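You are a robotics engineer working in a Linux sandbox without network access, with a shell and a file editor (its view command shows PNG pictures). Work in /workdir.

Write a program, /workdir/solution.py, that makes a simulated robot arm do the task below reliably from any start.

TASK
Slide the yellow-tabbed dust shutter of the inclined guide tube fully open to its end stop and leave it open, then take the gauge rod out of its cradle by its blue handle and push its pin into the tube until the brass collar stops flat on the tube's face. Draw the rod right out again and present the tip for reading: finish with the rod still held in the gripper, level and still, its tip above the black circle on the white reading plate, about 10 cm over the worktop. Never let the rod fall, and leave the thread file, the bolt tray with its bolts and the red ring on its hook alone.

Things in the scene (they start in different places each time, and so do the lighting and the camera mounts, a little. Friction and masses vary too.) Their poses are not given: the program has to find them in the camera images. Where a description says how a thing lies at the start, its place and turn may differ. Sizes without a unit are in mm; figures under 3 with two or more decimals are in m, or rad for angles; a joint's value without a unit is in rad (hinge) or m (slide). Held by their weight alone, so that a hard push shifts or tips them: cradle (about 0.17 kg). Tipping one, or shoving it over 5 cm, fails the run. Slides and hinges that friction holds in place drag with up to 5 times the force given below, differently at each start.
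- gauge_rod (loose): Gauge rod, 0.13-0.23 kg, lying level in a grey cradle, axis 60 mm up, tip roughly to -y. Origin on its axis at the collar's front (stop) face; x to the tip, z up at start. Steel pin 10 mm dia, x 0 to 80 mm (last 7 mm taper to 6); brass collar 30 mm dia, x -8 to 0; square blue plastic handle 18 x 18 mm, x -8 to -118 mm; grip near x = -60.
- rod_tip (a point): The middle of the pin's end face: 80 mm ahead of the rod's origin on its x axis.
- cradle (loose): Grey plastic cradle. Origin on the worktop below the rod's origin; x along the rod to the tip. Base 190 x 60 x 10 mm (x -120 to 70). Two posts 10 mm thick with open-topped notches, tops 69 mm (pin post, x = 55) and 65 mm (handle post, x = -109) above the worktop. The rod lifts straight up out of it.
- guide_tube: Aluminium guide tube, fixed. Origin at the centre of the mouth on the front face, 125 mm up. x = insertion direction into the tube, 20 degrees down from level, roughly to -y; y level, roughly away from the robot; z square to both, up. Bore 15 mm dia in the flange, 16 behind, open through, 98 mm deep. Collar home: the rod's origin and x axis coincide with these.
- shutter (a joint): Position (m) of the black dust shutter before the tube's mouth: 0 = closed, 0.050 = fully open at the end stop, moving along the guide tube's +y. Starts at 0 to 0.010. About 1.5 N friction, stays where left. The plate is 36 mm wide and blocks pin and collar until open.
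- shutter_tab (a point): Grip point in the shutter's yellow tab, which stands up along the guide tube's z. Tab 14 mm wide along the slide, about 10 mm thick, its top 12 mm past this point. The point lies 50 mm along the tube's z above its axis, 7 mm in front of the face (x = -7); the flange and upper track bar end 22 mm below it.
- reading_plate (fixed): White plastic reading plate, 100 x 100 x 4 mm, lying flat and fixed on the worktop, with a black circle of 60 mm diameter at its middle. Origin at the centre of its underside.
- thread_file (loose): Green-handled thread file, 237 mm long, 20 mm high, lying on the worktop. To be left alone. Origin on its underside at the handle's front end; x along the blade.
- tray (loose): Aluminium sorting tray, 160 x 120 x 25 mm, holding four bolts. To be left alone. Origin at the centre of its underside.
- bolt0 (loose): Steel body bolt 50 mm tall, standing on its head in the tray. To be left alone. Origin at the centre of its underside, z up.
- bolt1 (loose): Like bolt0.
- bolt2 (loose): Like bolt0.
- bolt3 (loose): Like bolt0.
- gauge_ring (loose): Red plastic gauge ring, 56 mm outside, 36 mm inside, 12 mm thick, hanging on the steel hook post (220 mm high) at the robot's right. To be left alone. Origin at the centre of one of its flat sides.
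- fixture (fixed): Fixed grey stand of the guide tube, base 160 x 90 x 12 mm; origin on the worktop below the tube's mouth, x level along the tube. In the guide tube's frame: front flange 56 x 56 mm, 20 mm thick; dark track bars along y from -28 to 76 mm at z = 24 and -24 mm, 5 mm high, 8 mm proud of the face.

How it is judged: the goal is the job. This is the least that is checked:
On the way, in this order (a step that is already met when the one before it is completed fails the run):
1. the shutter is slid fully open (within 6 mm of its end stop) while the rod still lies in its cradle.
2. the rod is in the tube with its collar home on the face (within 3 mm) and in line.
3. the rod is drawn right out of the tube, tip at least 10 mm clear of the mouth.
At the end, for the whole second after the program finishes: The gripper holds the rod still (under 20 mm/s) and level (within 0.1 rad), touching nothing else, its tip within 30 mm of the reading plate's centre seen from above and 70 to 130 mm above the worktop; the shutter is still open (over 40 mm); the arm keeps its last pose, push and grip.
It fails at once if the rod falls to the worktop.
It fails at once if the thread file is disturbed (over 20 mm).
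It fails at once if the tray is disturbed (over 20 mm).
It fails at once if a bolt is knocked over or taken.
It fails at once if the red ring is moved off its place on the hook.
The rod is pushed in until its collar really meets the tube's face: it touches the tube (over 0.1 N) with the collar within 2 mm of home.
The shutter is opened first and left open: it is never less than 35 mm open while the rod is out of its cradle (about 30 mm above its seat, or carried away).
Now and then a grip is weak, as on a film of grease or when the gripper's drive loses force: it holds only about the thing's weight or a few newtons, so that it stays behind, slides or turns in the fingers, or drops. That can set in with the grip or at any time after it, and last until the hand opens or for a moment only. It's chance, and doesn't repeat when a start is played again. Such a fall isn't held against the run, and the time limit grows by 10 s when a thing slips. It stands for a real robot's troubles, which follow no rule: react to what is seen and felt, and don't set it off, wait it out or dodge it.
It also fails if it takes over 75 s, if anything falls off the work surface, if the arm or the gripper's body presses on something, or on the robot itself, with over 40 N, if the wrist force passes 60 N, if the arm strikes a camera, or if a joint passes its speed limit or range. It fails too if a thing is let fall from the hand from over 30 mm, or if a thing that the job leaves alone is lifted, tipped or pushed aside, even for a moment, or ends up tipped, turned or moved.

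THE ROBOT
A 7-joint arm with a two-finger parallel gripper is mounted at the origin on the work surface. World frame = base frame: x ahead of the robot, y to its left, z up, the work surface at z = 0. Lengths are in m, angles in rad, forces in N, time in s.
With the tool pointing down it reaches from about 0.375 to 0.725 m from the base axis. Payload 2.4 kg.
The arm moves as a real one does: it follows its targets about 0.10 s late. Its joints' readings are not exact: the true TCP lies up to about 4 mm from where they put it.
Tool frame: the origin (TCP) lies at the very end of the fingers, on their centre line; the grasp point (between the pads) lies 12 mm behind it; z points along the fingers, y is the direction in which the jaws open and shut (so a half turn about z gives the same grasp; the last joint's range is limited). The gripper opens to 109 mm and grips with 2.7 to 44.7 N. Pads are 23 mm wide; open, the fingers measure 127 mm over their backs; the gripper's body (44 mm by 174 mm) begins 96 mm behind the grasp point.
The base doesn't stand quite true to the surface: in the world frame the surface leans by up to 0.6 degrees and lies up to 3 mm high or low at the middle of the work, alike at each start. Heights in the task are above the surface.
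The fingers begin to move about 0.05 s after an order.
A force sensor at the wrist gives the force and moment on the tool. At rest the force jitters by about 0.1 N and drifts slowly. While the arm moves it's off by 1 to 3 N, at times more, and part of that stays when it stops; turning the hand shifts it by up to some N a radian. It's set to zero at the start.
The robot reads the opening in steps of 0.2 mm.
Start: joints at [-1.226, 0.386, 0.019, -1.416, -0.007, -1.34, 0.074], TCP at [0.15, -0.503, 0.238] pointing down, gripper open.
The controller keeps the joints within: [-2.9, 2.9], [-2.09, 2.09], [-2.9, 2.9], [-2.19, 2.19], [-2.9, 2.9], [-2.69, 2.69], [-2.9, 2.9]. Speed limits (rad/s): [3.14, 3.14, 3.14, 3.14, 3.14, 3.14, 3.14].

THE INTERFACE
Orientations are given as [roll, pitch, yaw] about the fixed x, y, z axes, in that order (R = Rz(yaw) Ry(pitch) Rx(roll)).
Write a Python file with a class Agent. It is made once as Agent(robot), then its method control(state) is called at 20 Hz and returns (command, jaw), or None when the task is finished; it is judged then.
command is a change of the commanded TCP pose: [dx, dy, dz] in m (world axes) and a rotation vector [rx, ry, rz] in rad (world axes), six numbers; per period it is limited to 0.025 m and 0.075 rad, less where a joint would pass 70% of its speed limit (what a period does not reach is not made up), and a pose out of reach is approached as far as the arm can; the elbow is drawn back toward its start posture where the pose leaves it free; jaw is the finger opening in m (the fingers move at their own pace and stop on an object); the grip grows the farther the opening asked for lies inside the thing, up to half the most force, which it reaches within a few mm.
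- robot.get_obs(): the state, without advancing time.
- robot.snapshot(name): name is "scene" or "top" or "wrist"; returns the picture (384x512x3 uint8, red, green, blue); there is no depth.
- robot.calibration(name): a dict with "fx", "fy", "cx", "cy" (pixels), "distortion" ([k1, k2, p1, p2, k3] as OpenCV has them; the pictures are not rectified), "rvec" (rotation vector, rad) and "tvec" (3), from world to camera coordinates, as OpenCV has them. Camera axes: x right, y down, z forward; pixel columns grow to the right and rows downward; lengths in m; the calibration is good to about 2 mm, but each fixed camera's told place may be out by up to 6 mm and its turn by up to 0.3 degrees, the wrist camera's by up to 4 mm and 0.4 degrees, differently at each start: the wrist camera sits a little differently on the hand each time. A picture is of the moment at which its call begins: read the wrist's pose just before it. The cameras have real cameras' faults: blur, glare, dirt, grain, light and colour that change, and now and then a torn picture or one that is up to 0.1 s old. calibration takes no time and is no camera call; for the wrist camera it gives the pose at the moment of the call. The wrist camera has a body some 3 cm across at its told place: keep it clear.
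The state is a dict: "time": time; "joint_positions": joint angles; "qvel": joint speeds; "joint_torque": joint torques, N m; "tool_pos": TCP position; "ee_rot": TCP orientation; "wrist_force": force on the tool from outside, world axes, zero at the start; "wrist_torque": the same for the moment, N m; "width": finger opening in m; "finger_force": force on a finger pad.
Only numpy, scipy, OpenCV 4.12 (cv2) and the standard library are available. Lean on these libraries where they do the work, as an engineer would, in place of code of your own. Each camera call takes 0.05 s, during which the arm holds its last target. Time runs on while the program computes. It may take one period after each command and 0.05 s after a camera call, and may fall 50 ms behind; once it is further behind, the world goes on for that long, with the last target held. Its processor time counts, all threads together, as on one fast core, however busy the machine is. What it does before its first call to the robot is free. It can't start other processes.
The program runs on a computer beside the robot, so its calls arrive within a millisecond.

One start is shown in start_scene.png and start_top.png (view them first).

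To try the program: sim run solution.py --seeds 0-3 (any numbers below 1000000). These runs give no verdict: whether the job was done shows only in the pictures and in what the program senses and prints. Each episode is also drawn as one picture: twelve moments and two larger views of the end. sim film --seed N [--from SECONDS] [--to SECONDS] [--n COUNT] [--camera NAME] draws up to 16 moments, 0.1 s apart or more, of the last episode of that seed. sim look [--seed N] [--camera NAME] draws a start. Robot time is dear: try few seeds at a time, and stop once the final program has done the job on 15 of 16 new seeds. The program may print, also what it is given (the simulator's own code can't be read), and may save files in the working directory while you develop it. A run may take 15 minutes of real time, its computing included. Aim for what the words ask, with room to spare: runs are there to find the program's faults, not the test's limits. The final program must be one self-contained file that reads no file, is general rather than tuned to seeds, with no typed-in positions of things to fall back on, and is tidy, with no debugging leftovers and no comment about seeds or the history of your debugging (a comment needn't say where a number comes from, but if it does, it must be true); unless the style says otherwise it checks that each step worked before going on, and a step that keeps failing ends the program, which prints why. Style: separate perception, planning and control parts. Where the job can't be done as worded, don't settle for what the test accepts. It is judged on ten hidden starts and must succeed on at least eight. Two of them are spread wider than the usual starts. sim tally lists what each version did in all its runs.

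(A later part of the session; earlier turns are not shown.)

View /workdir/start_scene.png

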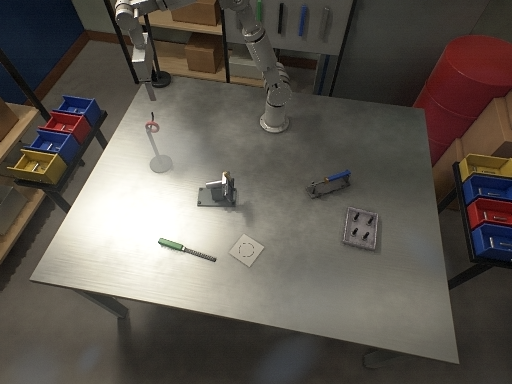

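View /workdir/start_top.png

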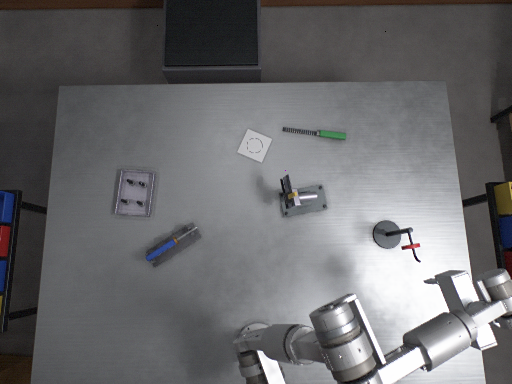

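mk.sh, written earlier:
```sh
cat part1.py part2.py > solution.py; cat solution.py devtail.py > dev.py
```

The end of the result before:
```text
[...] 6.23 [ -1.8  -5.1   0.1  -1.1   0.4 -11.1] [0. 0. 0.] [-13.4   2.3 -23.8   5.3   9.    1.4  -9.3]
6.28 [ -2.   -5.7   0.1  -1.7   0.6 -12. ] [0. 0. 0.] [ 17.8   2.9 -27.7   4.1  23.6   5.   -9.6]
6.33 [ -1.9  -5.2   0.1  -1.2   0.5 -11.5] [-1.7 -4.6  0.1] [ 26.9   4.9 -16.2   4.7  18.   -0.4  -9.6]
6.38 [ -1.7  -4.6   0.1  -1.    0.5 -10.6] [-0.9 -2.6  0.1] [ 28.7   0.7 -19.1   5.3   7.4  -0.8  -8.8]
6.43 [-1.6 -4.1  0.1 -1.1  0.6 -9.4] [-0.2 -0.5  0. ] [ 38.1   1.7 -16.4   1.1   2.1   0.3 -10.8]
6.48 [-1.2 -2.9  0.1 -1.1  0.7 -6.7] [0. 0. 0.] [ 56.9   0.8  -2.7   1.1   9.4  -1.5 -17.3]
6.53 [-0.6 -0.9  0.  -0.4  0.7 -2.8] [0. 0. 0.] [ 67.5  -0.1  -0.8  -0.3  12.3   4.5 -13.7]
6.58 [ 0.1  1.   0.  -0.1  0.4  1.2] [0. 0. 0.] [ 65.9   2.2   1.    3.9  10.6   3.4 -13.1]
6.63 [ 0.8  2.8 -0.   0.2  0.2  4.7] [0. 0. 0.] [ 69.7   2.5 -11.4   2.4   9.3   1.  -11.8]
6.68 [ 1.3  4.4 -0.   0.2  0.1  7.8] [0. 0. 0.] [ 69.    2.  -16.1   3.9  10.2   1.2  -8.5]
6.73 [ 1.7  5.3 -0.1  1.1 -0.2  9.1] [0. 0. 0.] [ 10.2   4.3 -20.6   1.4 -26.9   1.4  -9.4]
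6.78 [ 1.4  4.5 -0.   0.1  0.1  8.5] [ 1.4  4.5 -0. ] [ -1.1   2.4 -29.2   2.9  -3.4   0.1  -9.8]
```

```bash
cd /workdir; python3 - <<'E'
s=open('part2.py').read()
def rep(a,b):
    global s
    assert a in s,a
    s=s.replace(a,b)
a=s.index("    def reach("); b=s.index("    def set_jaw")
s=s[:a]+'''    def reach(self, target, tolerance=0.003, speed=0.24):
        """Move, settle and make up for what the arm fell short by; gives whether it got near.

        The hand wanders for a while after a move, so only an error that lasts is corrected.
        """
        for _ in range(3):
            yield from self.move(target, speed)
            errors = []
            while len(errors) < 30:
                yield from self.step(self.goal)
                errors.append(difference(self.tool, target))
                spread = [norm(np.ptp(errors[-count:], axis=0)[:3]) for count in (3, 8)]
                there = norm(errors[-1][:3]) < tolerance and norm(errors[-1][3:]) < 6 * tolerance
                if len(errors) >= 4 and there and spread[0] < 0.4 * MM:
                    return True
                if len(errors) >= 10 and spread[1] < 0.5 * MM:
                    break
            error = np.mean(errors[-max(len(errors) - 8, 6):], axis=0)
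            self.goal = displaced(target, -error)
        return norm(error[:3]) < 0.006 and norm(error[3:]) < 0.03

'''+s[b:]
rep('"the shutter\'s tab")','"the shutter\'s tab", tolerance=0.002)')
open('part2.py','w').write(s)
s=open('part1.py').read()
rep('''        state, calibration = self.robot.get_obs(), self.robot.calibration(camera)
        images = [self.robot.snapshot(camera) for _ in range(frames)]
        view = View(np.median(images, axis=0) if frames > 1 else images[0], calibration, state)
''','''        shots = [(self.robot.calibration(camera), self.robot.get_obs(), self.robot.snapshot(camera))
                 for _ in range(frames)]
        calibration, state, _ = shots[frames // 2]
        view = View(np.median([image for _, _, image in shots], axis=0), calibration, state)
''')
open('part1.py','w').write(s)
E
sh mk.sh; sim run dev.py --seeds 104-106 | grep -v ' > '; cat > t10.py <<'E'
import pickle,glob,os
from solution import *
np.set_printoptions(precision=1,suppress=True,linewidth=200)
for f in sorted(glob.glob('d/run_*'),key=os.path.getmtime)[-3:]:
    L=pickle.load(open(f,'rb')); F=L['fixture']; tube=pose(F[:3],pitch=TUBE_SLOPE,yaw=F[3])
    P=np.array([transform(inv(tube)@pose(s[0]['tool_pos'],*s[0]['ee_rot'])@L['held'],[.08,0,0]) for s in L['st'] if s[2]==0])
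    k=(P[:,0]>-.003)&(np.abs(P[:,1:]).max(1)<.02); print(f,'entry',P[k][0]*1e3,'max lateral',np.abs(P[k][:,1:]).max(0)*1e3,'depth',P[k][:,0].max()*1e3)
E
python3 t10.py
```

```text
seed 104: ran (38.36 s, 0.16 s of it while the program computed)
  peaks (forces smoothed over 0.04 s; joint_speed as a share of its limit): {'wrist_N': 10.29, 'joint_speed': 0.5}
  printed:
        0.00 calibrate_mount v2 0.98 [2.6 2.  2. ]
        4.45 calibrate_mount v3 0.93 [2.6 1.9 2. ]
        4.45 find_fixture v3 0.97 [  549.6  -156.2   121.6 -1744.4     4.1]
        7.06 refit_fixture v4 0.83 [  549.6  -156.3   121.3 -1744.9     3.1]
        10.11 push 0.0449 hit=False f=4.3 |f|=5.3
        10.66 push 0.0150 hit=True f=9.0 |f|=9.1
        13.51 refit_fixture v5 0.90 [  549.7  -156.1   121.8 -1744.3    50.4]
        15.96 fit_rod v6 0.97 [ 0.9  0.6 -5.8 -0.1 -2.5]
        17.51 fit_rod v7 0.92 [ 0.1  0.  -0.1 -0.2 -0.5]
        19.66 fit_held v8 0.87 [ 0.2 -0.2  0.  -1.4 -0.7]
        24.36 refit_fixture v12 0.83 [  550.5  -155.7   121.9 -1747.6    50.5]
        26.51 push 0.0200 hit=False f=-0.4 |f|=0.4
        27.96 push 0.0630 hit=False f=0.2 |f|=0.5
        29.01 push 0.0130 hit=True f=5.5 |f|=5.9
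        29.51 fit_held v13 0.91 [-1.6 -0.  -0.   0.  -0.2]
        29.76 fit_held v14 0.91 [-1.6 -0.   0.   0.  -0.3]
    Done: shutter 50.5 mm open, tube gauged, tip 0 mm off the circle's centre and 103 mm up, rod 0.000 rad off level.
    END tip [0.5476 0.0203 0.0999] rpy [ 0.0001 -0.0003 -1.7473] plate [0.5475 0.02  ]
    qmax [1.23 0.87 0.25 1.79 0.51 1.6  2.44]
    d/run_550_1799215773.95.pkl
seed 105: ran (38.72 s, 0.17 s of it while the program computed)
  peaks (forces smoothed over 0.04 s; joint_speed as a share of its limit): {'wrist_N': 9.03, 'joint_speed': 0.44}
  printed:
        0.00 calibrate_mount v2 0.95 [ 0.2 -2.8  1.9]
        4.60 calibrate_mount v3 0.95 [ 0.2 -2.7  1.8]
        4.60 find_fixture v3 0.97 [  596.3  -226.7   122.8 -1557.5     4.3]
        7.22 refit_fixture v4 0.96 [  596.   -226.7   122.4 -1558.1     3.6]
        10.27 push 0.0444 hit=False f=3.2 |f|=4.6
        10.77 push 0.0150 hit=True f=8.1 |f|=8.1
        13.62 refit_fixture v5 0.90 [  596.6  -226.6   122.2 -1556.8    50.6]
        16.17 fit_rod v6 0.96 [ -0.2   1.   -4.1  -0.1 -29. ]
        17.47 fit_rod v7 0.94 [ 0.  -0.   0.1 -0.2 -0.1]
        19.57 fit_held v8 0.81 [-0.2  0.2  0.1 -0.4  1. ]
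        24.12 refit_fixture v12 0.90 [  597.9  -226.5   122.  -1556.6    50.5]
        26.27 push 0.0200 hit=False f=-0.2 |f|=0.3
        27.67 push 0.0630 hit=False f=0.6 |f|=0.6
        28.52 push 0.0130 hit=True f=5.9 |f|=7.0
        29.02 fit_held v13 0.83 [-1.5  0.  -0.  -0.  -1.8]
        29.27 fit_held v14 0.83 [-1.5  0.1 -0.  -0.  -2.1]
    Done: shutter 50.5 mm open, tube gauged, tip 0 mm off the circle's centre and 103 mm up, rod 0.000 rad off level.
    END tip [0.6527 0.0501 0.1001] rpy [ 0.0002 -0.0004 -1.5564] plate [0.6525 0.05  ]
    qmax [1.23 1.01 0.18 1.51 0.49 1.78 2.62]
    d/run_597_1799215773.74.pkl
seed 106: ran (38.13 s, 0.17 s of it while the program computed)
  peaks (forces smoothed over 0.04 s; joint_speed as a share of its limit): {'wrist_N': 9.8, 'joint_speed': 0.43}
  printed:
        0.00 calibrate_mount v2 0.96 [0.4 0.7 2.5]
        4.55 calibrate_mount v3 0.99 [0.3 0.6 2.5]
        4.55 find_fixture v3 0.92 [  588.6  -267.1   122.5 -1590.3     9.6]
        6.97 refit_fixture v4 1.00 [  588.   -267.    122.2 -1591.3     9.3]
        9.88 push 0.0387 hit=False f=3.7 |f|=5.1
        10.43 push 0.0150 hit=True f=8.3 |f|=8.5
        12.97 refit_fixture v5 0.87 [  588.7  -267.1   121.9 -1590.4    50.6]
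        15.57 fit_rod v6 0.95 [-1.5  0.  -6.  -0.1 -0.9]
        17.12 fit_rod v7 0.94 [ 0.1 -0.1  0.1 -0.3  0.2]
        19.23 fit_held v8 0.86 [ 0.2 -0.1  0.  -1.3  0.2]
        23.98 refit_fixture v12 0.87 [  589.2  -267.    121.9 -1588.5    50.6]
        26.23 push 0.0200 hit=False f=-0.4 |f|=0.6
        27.68 push 0.0630 hit=False f=-0.0 |f|=0.2
        28.68 push 0.0130 hit=True f=6.3 |f|=6.6
        29.18 fit_held v13 0.93 [-1.8  0.  -0.   0.   1.1]
        29.43 fit_held v14 0.94 [-1.8  0.  -0.   0.   1.2]
    Done: shutter 50.6 mm open, tube gauged, tip 1 mm off the circle's centre and 103 mm up, rod 0.001 rad off level.
    END tip [ 0.7146 -0.0679  0.0997] rpy [-0.0003 -0.0005 -1.3273] plate [ 0.715  -0.0675]
    qmax [1.23 0.89 0.15 1.65 0.49 1.48 2.38]
    d/run_589_1799215773.90.pkl
seed 104 drawn, picture: /workdir/pics/film_60_104.png
seed 105 drawn, picture: /workdir/pics/film_60_105.png
seed 106 drawn, picture: /workdir/pics/film_60_106.png
3 run
d/run_597_1799215773.74.pkl entry [-2.6  1.7 -0.4] max lateral [1.8 1.6] depth 79.61672652604939
d/run_589_1799215773.90.pkl entry [-1.6  0.4  0.5] max lateral [2.  1.8] depth 80.20750194046222
d/run_550_1799215773.95.pkl entry [-2.3  0.2 -0.4] max lateral [3.  2.5] depth 80.3820924975412
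```

```bash
cd /workdir; md5sum solution.py; sim run solution.py --seeds 200-203 | grep -v -e printed -e drawn; sim run solution.py --seeds 204-207 | grep -v -e printed -e drawn
```

```text
04262ff70cd5c2e8c7e97241fd613652  solution.py
seed 200: ran (40.63 s, 0.18 s of it while the program computed)
  peaks (forces smoothed over 0.04 s; joint_speed as a share of its limit): {'wrist_N': 14.12, 'joint_speed': 0.43}
    Done: shutter 50.5 mm open, tube gauged, tip 0 mm off the circle's centre and 103 mm up, rod 0.001 rad off level.
seed 201: ran (40.37 s, 0.17 s of it while the program computed)
  peaks (forces smoothed over 0.04 s; joint_speed as a share of its limit): {'wrist_N': 8.14, 'joint_speed': 0.43}
    Done: shutter 50.2 mm open, tube gauged, tip 1 mm off the circle's centre and 103 mm up, rod 0.000 rad off level.
seed 202: ran (36.18 s, 0.18 s of it while the program computed)
  peaks (forces smoothed over 0.04 s; joint_speed as a share of its limit): {'wrist_N': 9.74, 'joint_speed': 0.56}
    Done: shutter 50.8 mm open, tube gauged, tip 0 mm off the circle's centre and 103 mm up, rod 0.000 rad off level.
seed 203: ran (37.84 s, 0.19 s of it while the program computed)
  peaks (forces smoothed over 0.04 s; joint_speed as a share of its limit): {'wrist_N': 12.73, 'joint_speed': 0.51}
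    Done: shutter 50.4 mm open, tube gauged, tip 0 mm off the circle's centre and 103 mm up, rod 0.000 rad off level.
4 run
seed 204: ran (58.53 s, 1.38 s of it while the program computed)
  peaks (forces smoothed over 0.04 s; joint_speed as a share of its limit): {'wrist_N': 11.57, 'joint_speed': 0.56}
    The rod has slipped; recovering.
    The grip did not hold; taking the rod again.
    Done: shutter 50.4 mm open, tube gauged, tip 0 mm off the circle's centre and 103 mm up, rod 0.001 rad off level.
seed 205: ran (38.86 s, 0.21 s of it while the program computed)
  peaks (forces smoothed over 0.04 s; joint_speed as a share of its limit): {'wrist_N': 12.83, 'joint_speed': 0.51}
    Done: shutter 50.5 mm open, tube gauged, tip 1 mm off the circle's centre and 103 mm up, rod 0.001 rad off level.
seed 206: ran (36.09 s, 0.19 s of it while the program computed)
  peaks (forces smoothed over 0.04 s; joint_speed as a share of its limit): {'wrist_N': 9.9, 'joint_speed': 0.54}
    Done: shutter 50.6 mm open, tube gauged, tip 0 mm off the circle's centre and 103 mm up, rod 0.000 rad off level.
seed 207: ran (37.35 s, 0.2 s of it while the program computed)
  peaks (forces smoothed over 0.04 s; joint_speed as a share of its limit): {'wrist_N': 8.55, 'joint_speed': 0.56}
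    Done: shutter 50.6 mm open, tube gauged, tip 1 mm off the circle's centre and 103 mm up, rod 0.001 rad off level.
4 run
```

```bash
cd /workdir; sim film --seed 204 --from 18 --to 48 --n 16 --camera wrist; ls pics | grep _204
```

```text
picture: /workdir/pics/part_2_204.png
film_68_204.png
part_2_204.png
```

View /workdir/pics/part_2_204.png

View /workdir/pics/film_68_204.png

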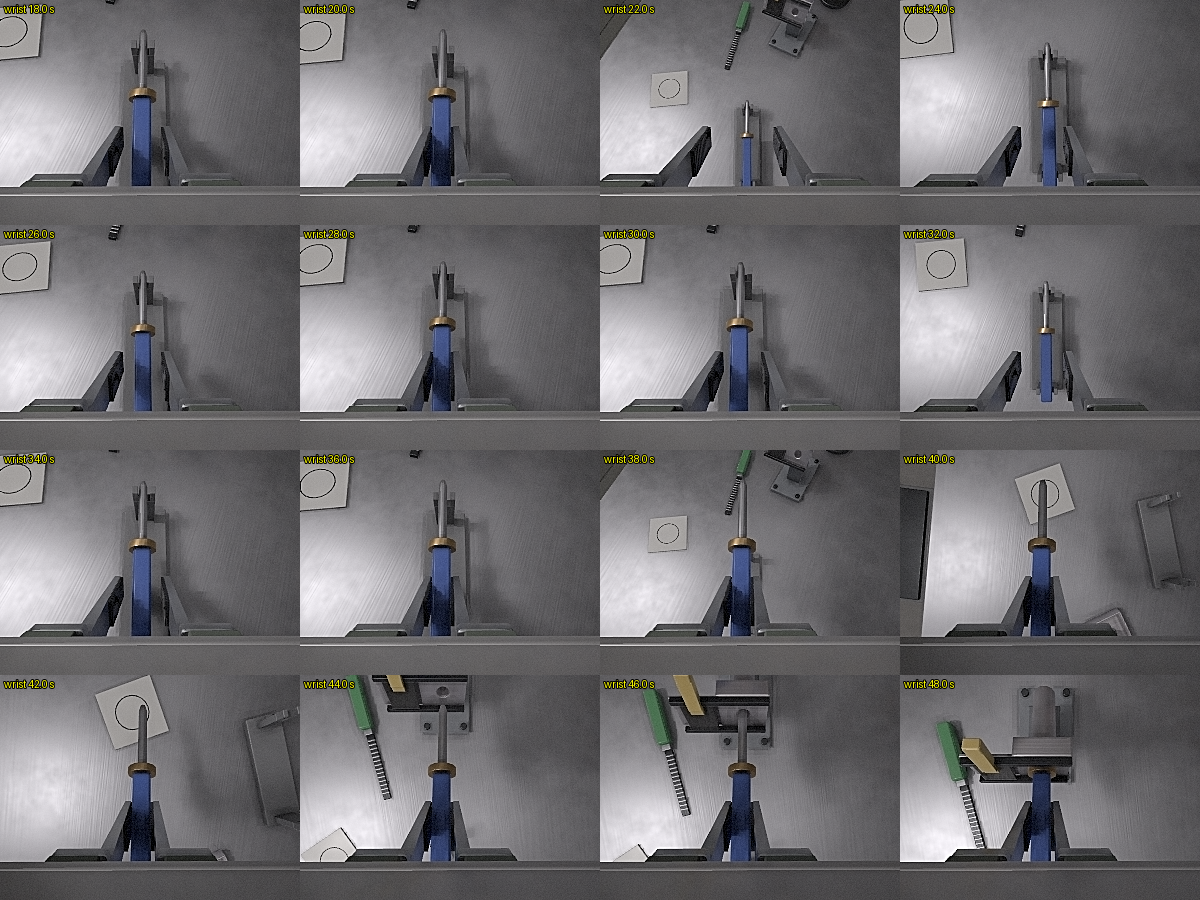

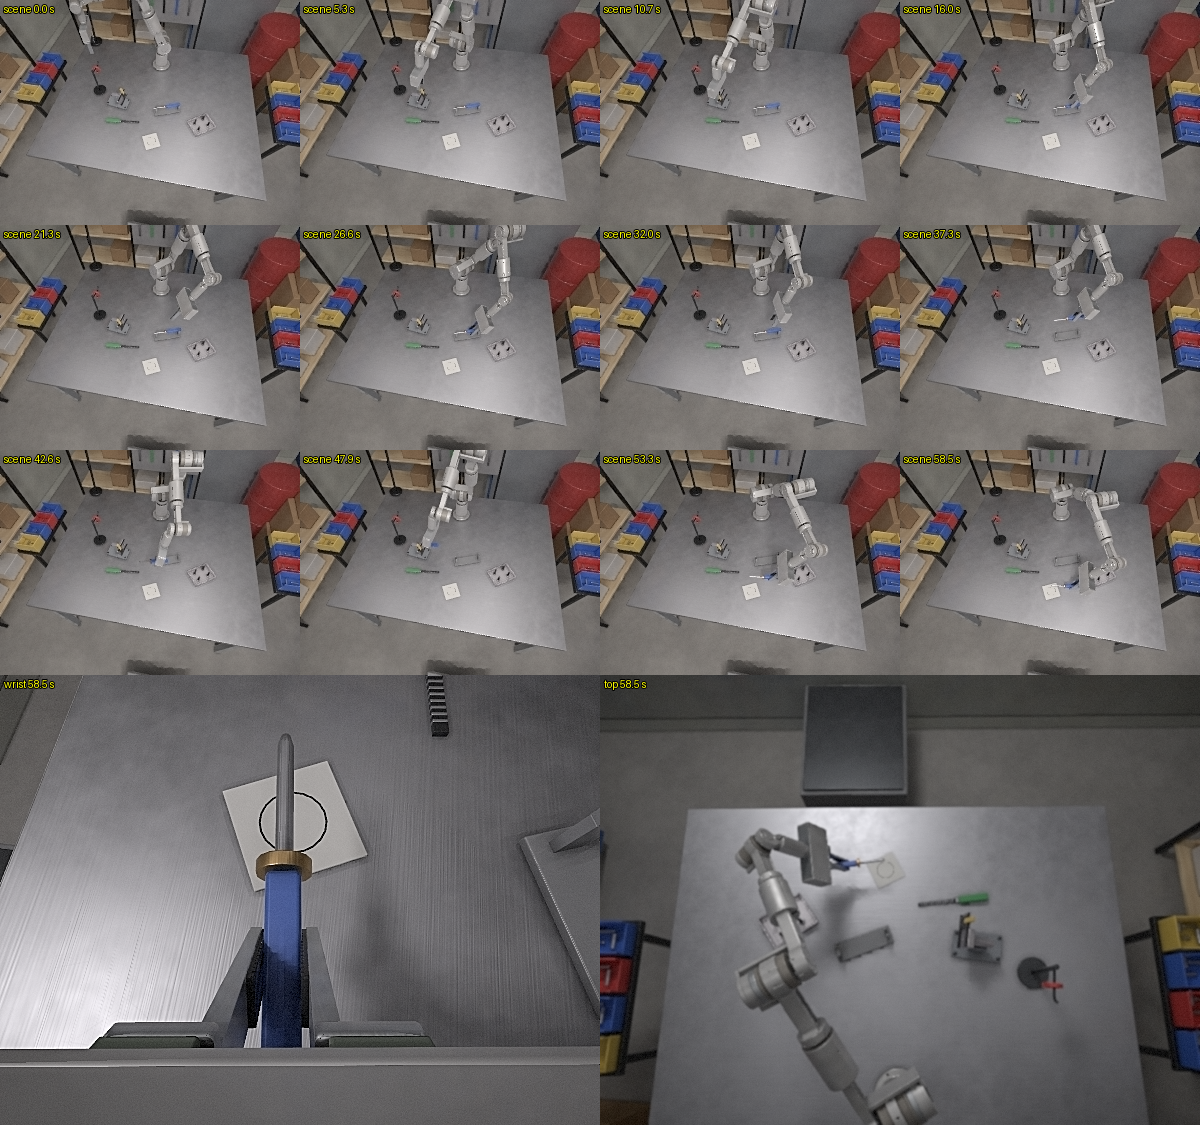

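```bash
cd /workdir; sim run solution.py --seeds 208-211 | grep -v -e printed -e drawn; sim run solution.py --seeds 212-215 | grep -v -e printed -e drawn; python3 - <<'E'
import cv2,glob,numpy as np
ims=[cv2.imread(glob.glob(f'pics/film_*_{s}.png')[0]) for s in range(200,216)]
for k in (0,1):
    rows=[np.hstack([cv2.resize(i[:225,:300],(360,270)),cv2.resize(i[450:675,900:],(360,270)),cv2.resize(i[675:],(720,270),interpolation=cv2.INTER_AREA)]) for i in ims[8*k:8*k+8]]
    cv2.imwrite(f'e{k}.png',np.vstack(rows))
E
```

View /workdir/e0.png

View /workdir/e1.png

```text
seed 208: ran (46.91 s, 0.56 s of it while the program computed)
  peaks (forces smoothed over 0.04 s; joint_speed as a share of its limit): {'wrist_N': 10.69, 'joint_speed': 0.47}
    The rod has slipped; recovering.
    Done: shutter 50.4 mm open, tube gauged, tip 1 mm off the circle's centre and 103 mm up, rod 0.000 rad off level.
seed 209: ran (39.51 s, 0.16 s of it while the program computed)
  peaks (forces smoothed over 0.04 s; joint_speed as a share of its limit): {'wrist_N': 13.65, 'joint_speed': 0.49}
    Done: shutter 50.7 mm open, tube gauged, tip 1 mm off the circle's centre and 103 mm up, rod 0.000 rad off level.
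seed 210: ran (39.07 s, 0.17 s of it while the program computed)
  peaks (forces smoothed over 0.04 s; joint_speed as a share of its limit): {'wrist_N': 12.05, 'joint_speed': 0.57}
    Done: shutter 50.7 mm open, tube gauged, tip 0 mm off the circle's centre and 103 mm up, rod 0.001 rad off level.
seed 211: ran (40.19 s, 0.14 s of it while the program computed)
  peaks (forces smoothed over 0.04 s; joint_speed as a share of its limit): {'wrist_N': 12.84, 'joint_speed': 0.46}
    Done: shutter 50.8 mm open, tube gauged, tip 1 mm off the circle's centre and 103 mm up, rod 0.000 rad off level.
4 run
seed 212: ran (39.47 s, 0.22 s of it while the program computed)
  peaks (forces smoothed over 0.04 s; joint_speed as a share of its limit): {'wrist_N': 8.64, 'joint_speed': 0.51}
    Done: shutter 50.4 mm open, tube gauged, tip 1 mm off the circle's centre and 103 mm up, rod 0.001 rad off level.
seed 213: ran (38.24 s, 0.14 s of it while the program computed)
  peaks (forces smoothed over 0.04 s; joint_speed as a share of its limit): {'wrist_N': 9.2, 'joint_speed': 0.43}
    Done: shutter 50.5 mm open, tube gauged, tip 0 mm off the circle's centre and 103 mm up, rod 0.001 rad off level.
seed 214: ran (41.72 s, 0.17 s of it while the program computed)
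  peaks (forces smoothed over 0.04 s; joint_speed as a share of its limit): {'wrist_N': 13.27, 'joint_speed': 0.48}
    Done: shutter 50.6 mm open, tube gauged, tip 0 mm off the circle's centre and 103 mm up, rod 0.000 rad off level.
seed 215: ran (38.94 s, 0.14 s of it while the program computed)
  peaks (forces smoothed over 0.04 s; joint_speed as a share of its limit): {'wrist_N': 9.53, 'joint_speed': 0.47}
    Done: shutter 50.4 mm open, tube gauged, tip 0 mm off the circle's centre and 102 mm up, rod 0.000 rad off level.
4 run
```

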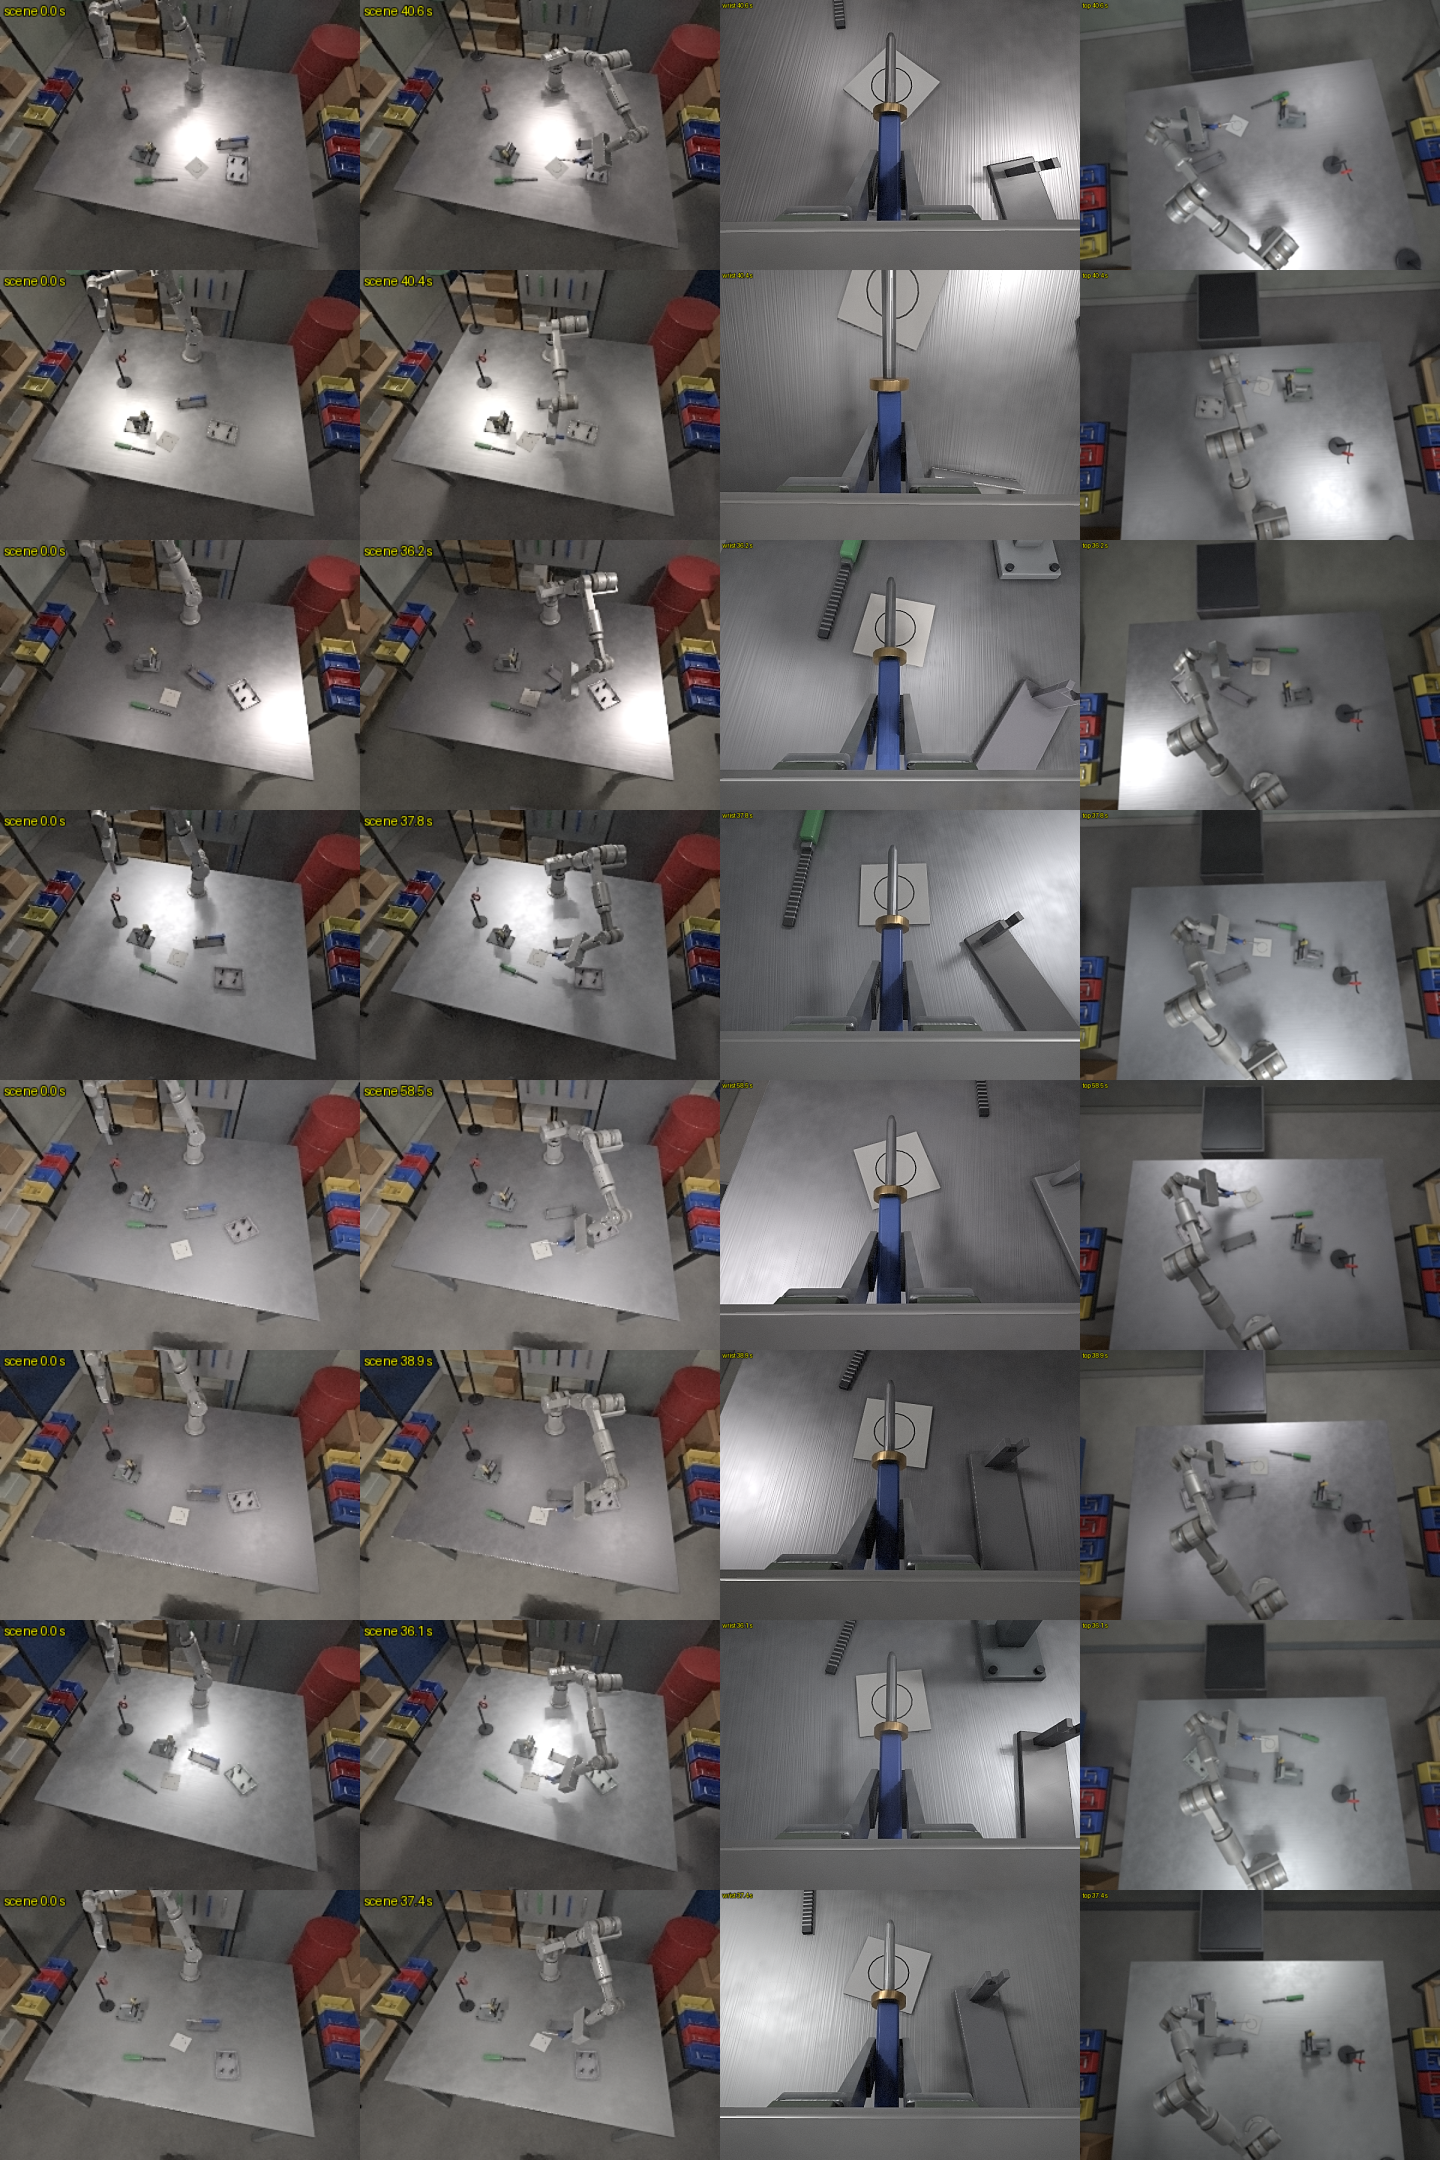

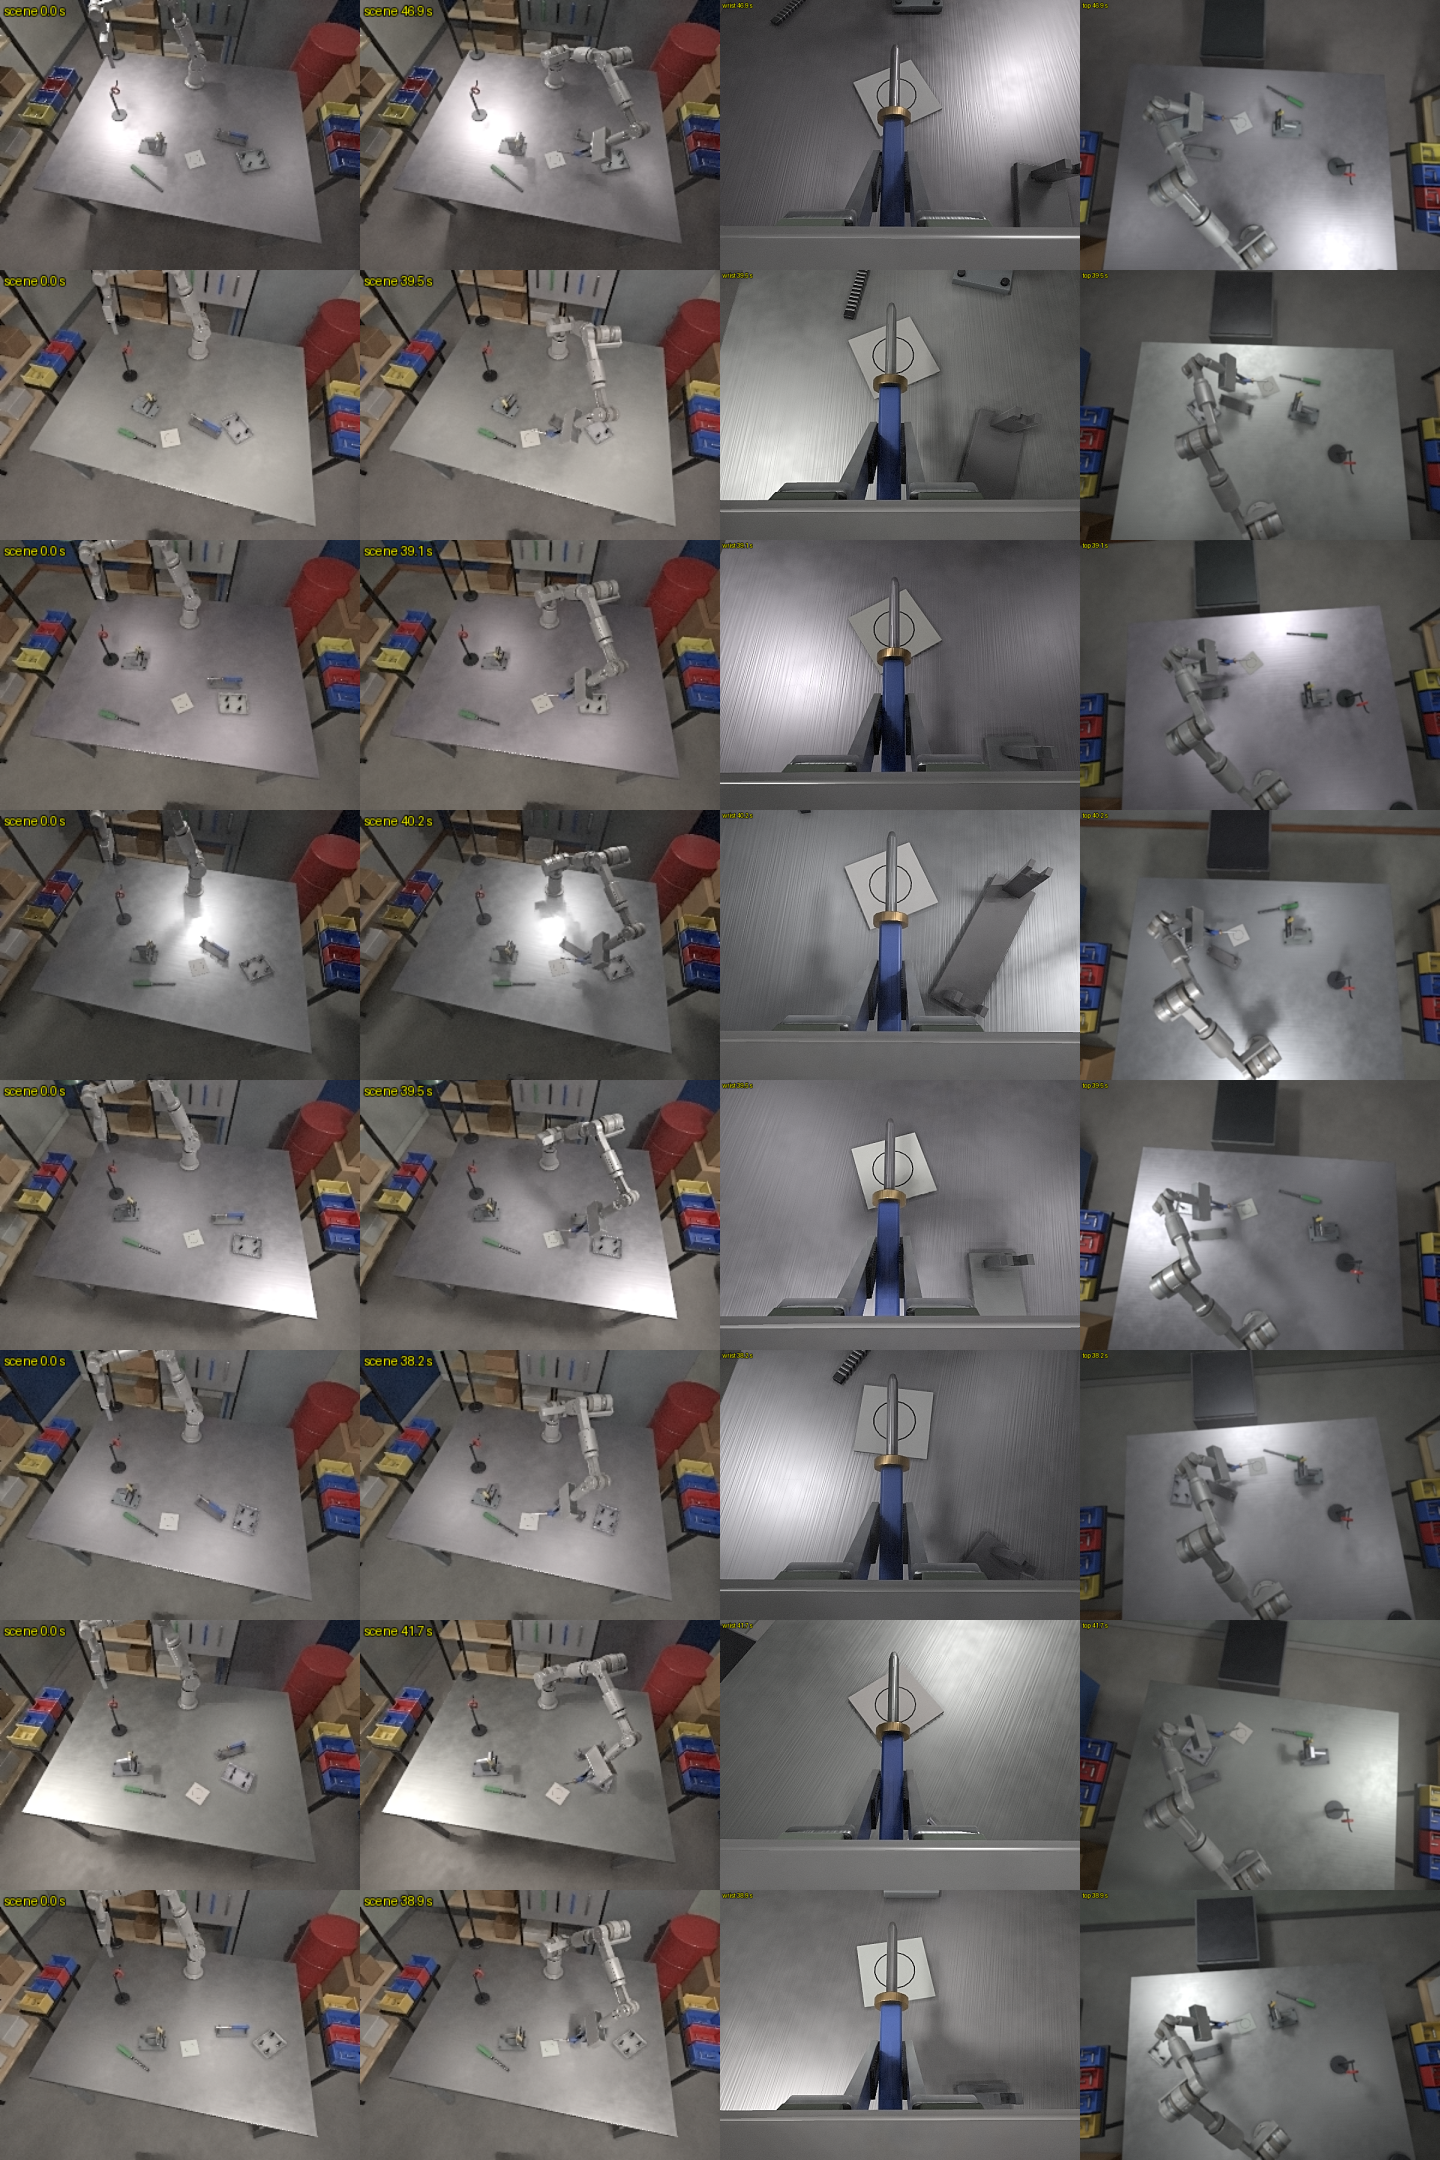

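```bash
cd /workdir; sim film --seed 208 --from 18 --to 40.5 --n 16 --camera wrist; sim tally | tail -12; md5sum solution.py; grep -n -i -E "seed|debug|pickle|open\(" solution.py; mkdir -p dev && mv *.py *.sh d m.png m2.png e0.png e1.png dev/ && mv dev/solution.py . && ls
```

View /workdir/pics/part_3_208.png

```text
picture: /workdir/pics/part_3_208.png
version 11, inj.py: 1 runs, on seeds 6; peak wrist force 12 N, highest fall 0 mm, largest shift of a thing to be left alone 0 mm
version 12, inj.py: 1 runs, on seeds 6; peak wrist force 12 N, highest fall 0 mm, largest shift of a thing to be left alone 0 mm
version 13, inj.py: 1 runs, on seeds 7; peak wrist force 25 N, highest fall 99 mm, largest shift of a thing to be left alone 0 mm
version 14, inj.py: 1 runs, on seeds 8; peak wrist force 11 N, highest fall 109 mm, largest shift of a thing to be left alone 0 mm
version 15, inj.py: 1 runs, on seeds 9; peak wrist force 12 N, highest fall 1 mm, largest shift of a thing to be left alone 0 mm
version 16, inj.py: 1 runs, on seeds 10; peak wrist force 13 N, highest fall 0 mm, largest shift of a thing to be left alone 0 mm
version 17, inj.py: 1 runs, on seeds 11; peak wrist force 11 N, highest fall 36 mm, largest shift of a thing to be left alone 0 mm
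version 18, inj.py: 1 runs, on seeds 12; peak wrist force 12 N, highest fall 40 mm, largest shift of a thing to be left alone 0 mm
version 19, solution.py: 10 runs, on seeds 100-109; peak wrist force 13 N, highest fall 0 mm, largest shift of a thing to be left alone 0 mm
version 20, dev.py: 1 runs, on seeds 104; peak wrist force 2 N, highest fall 0 mm, largest shift of a thing to be left alone 0 mm
version 21, dev.py: 3 runs, on seeds 104-106; peak wrist force 10 N, highest fall 0 mm, largest shift of a thing to be left alone 0 mm
version 22, solution.py as it stands: 16 runs, on seeds 200-215; peak wrist force 14 N, highest fall 0 mm, largest shift of a thing to be left alone 0 mm
04262ff70cd5c2e8c7e97241fd613652  solution.py
dev
pics
solution.py
start_scene.png
start_top.png
```

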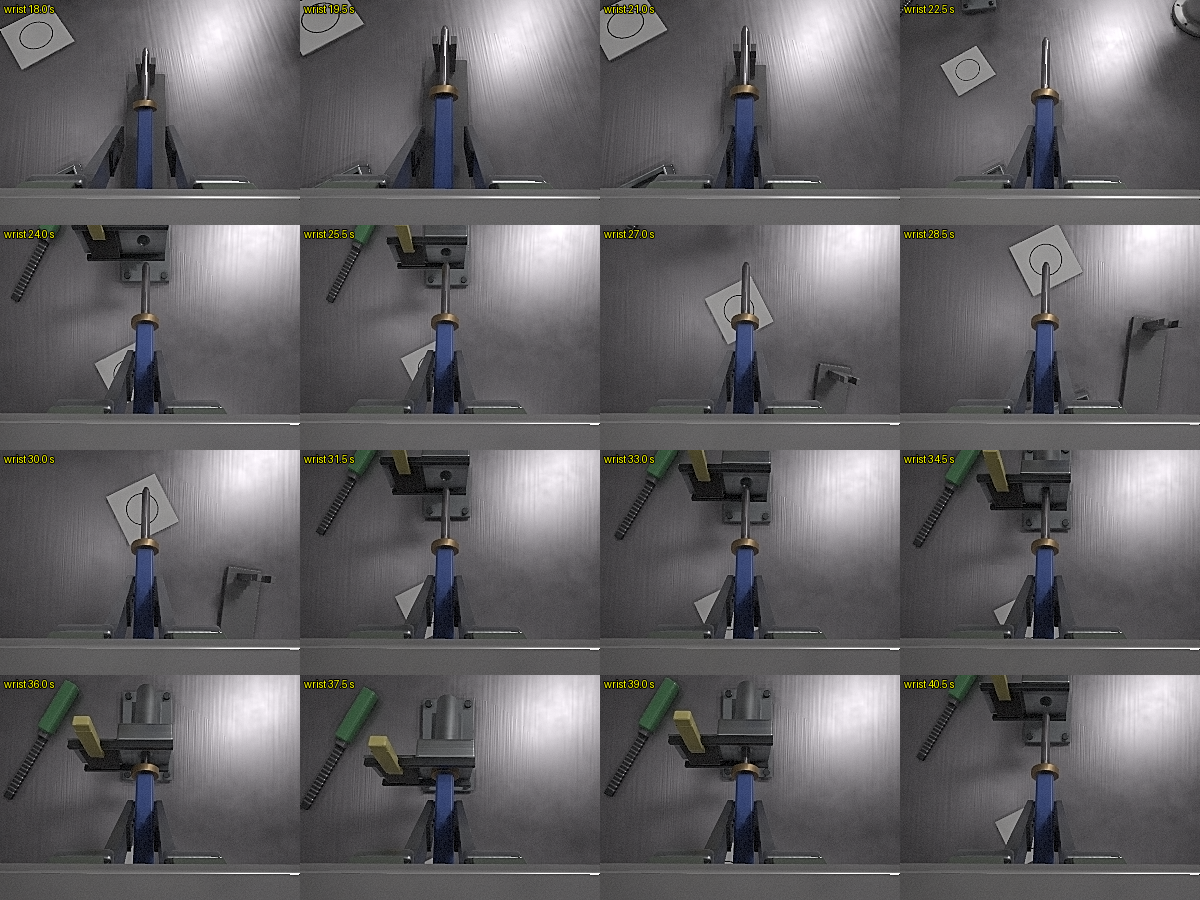

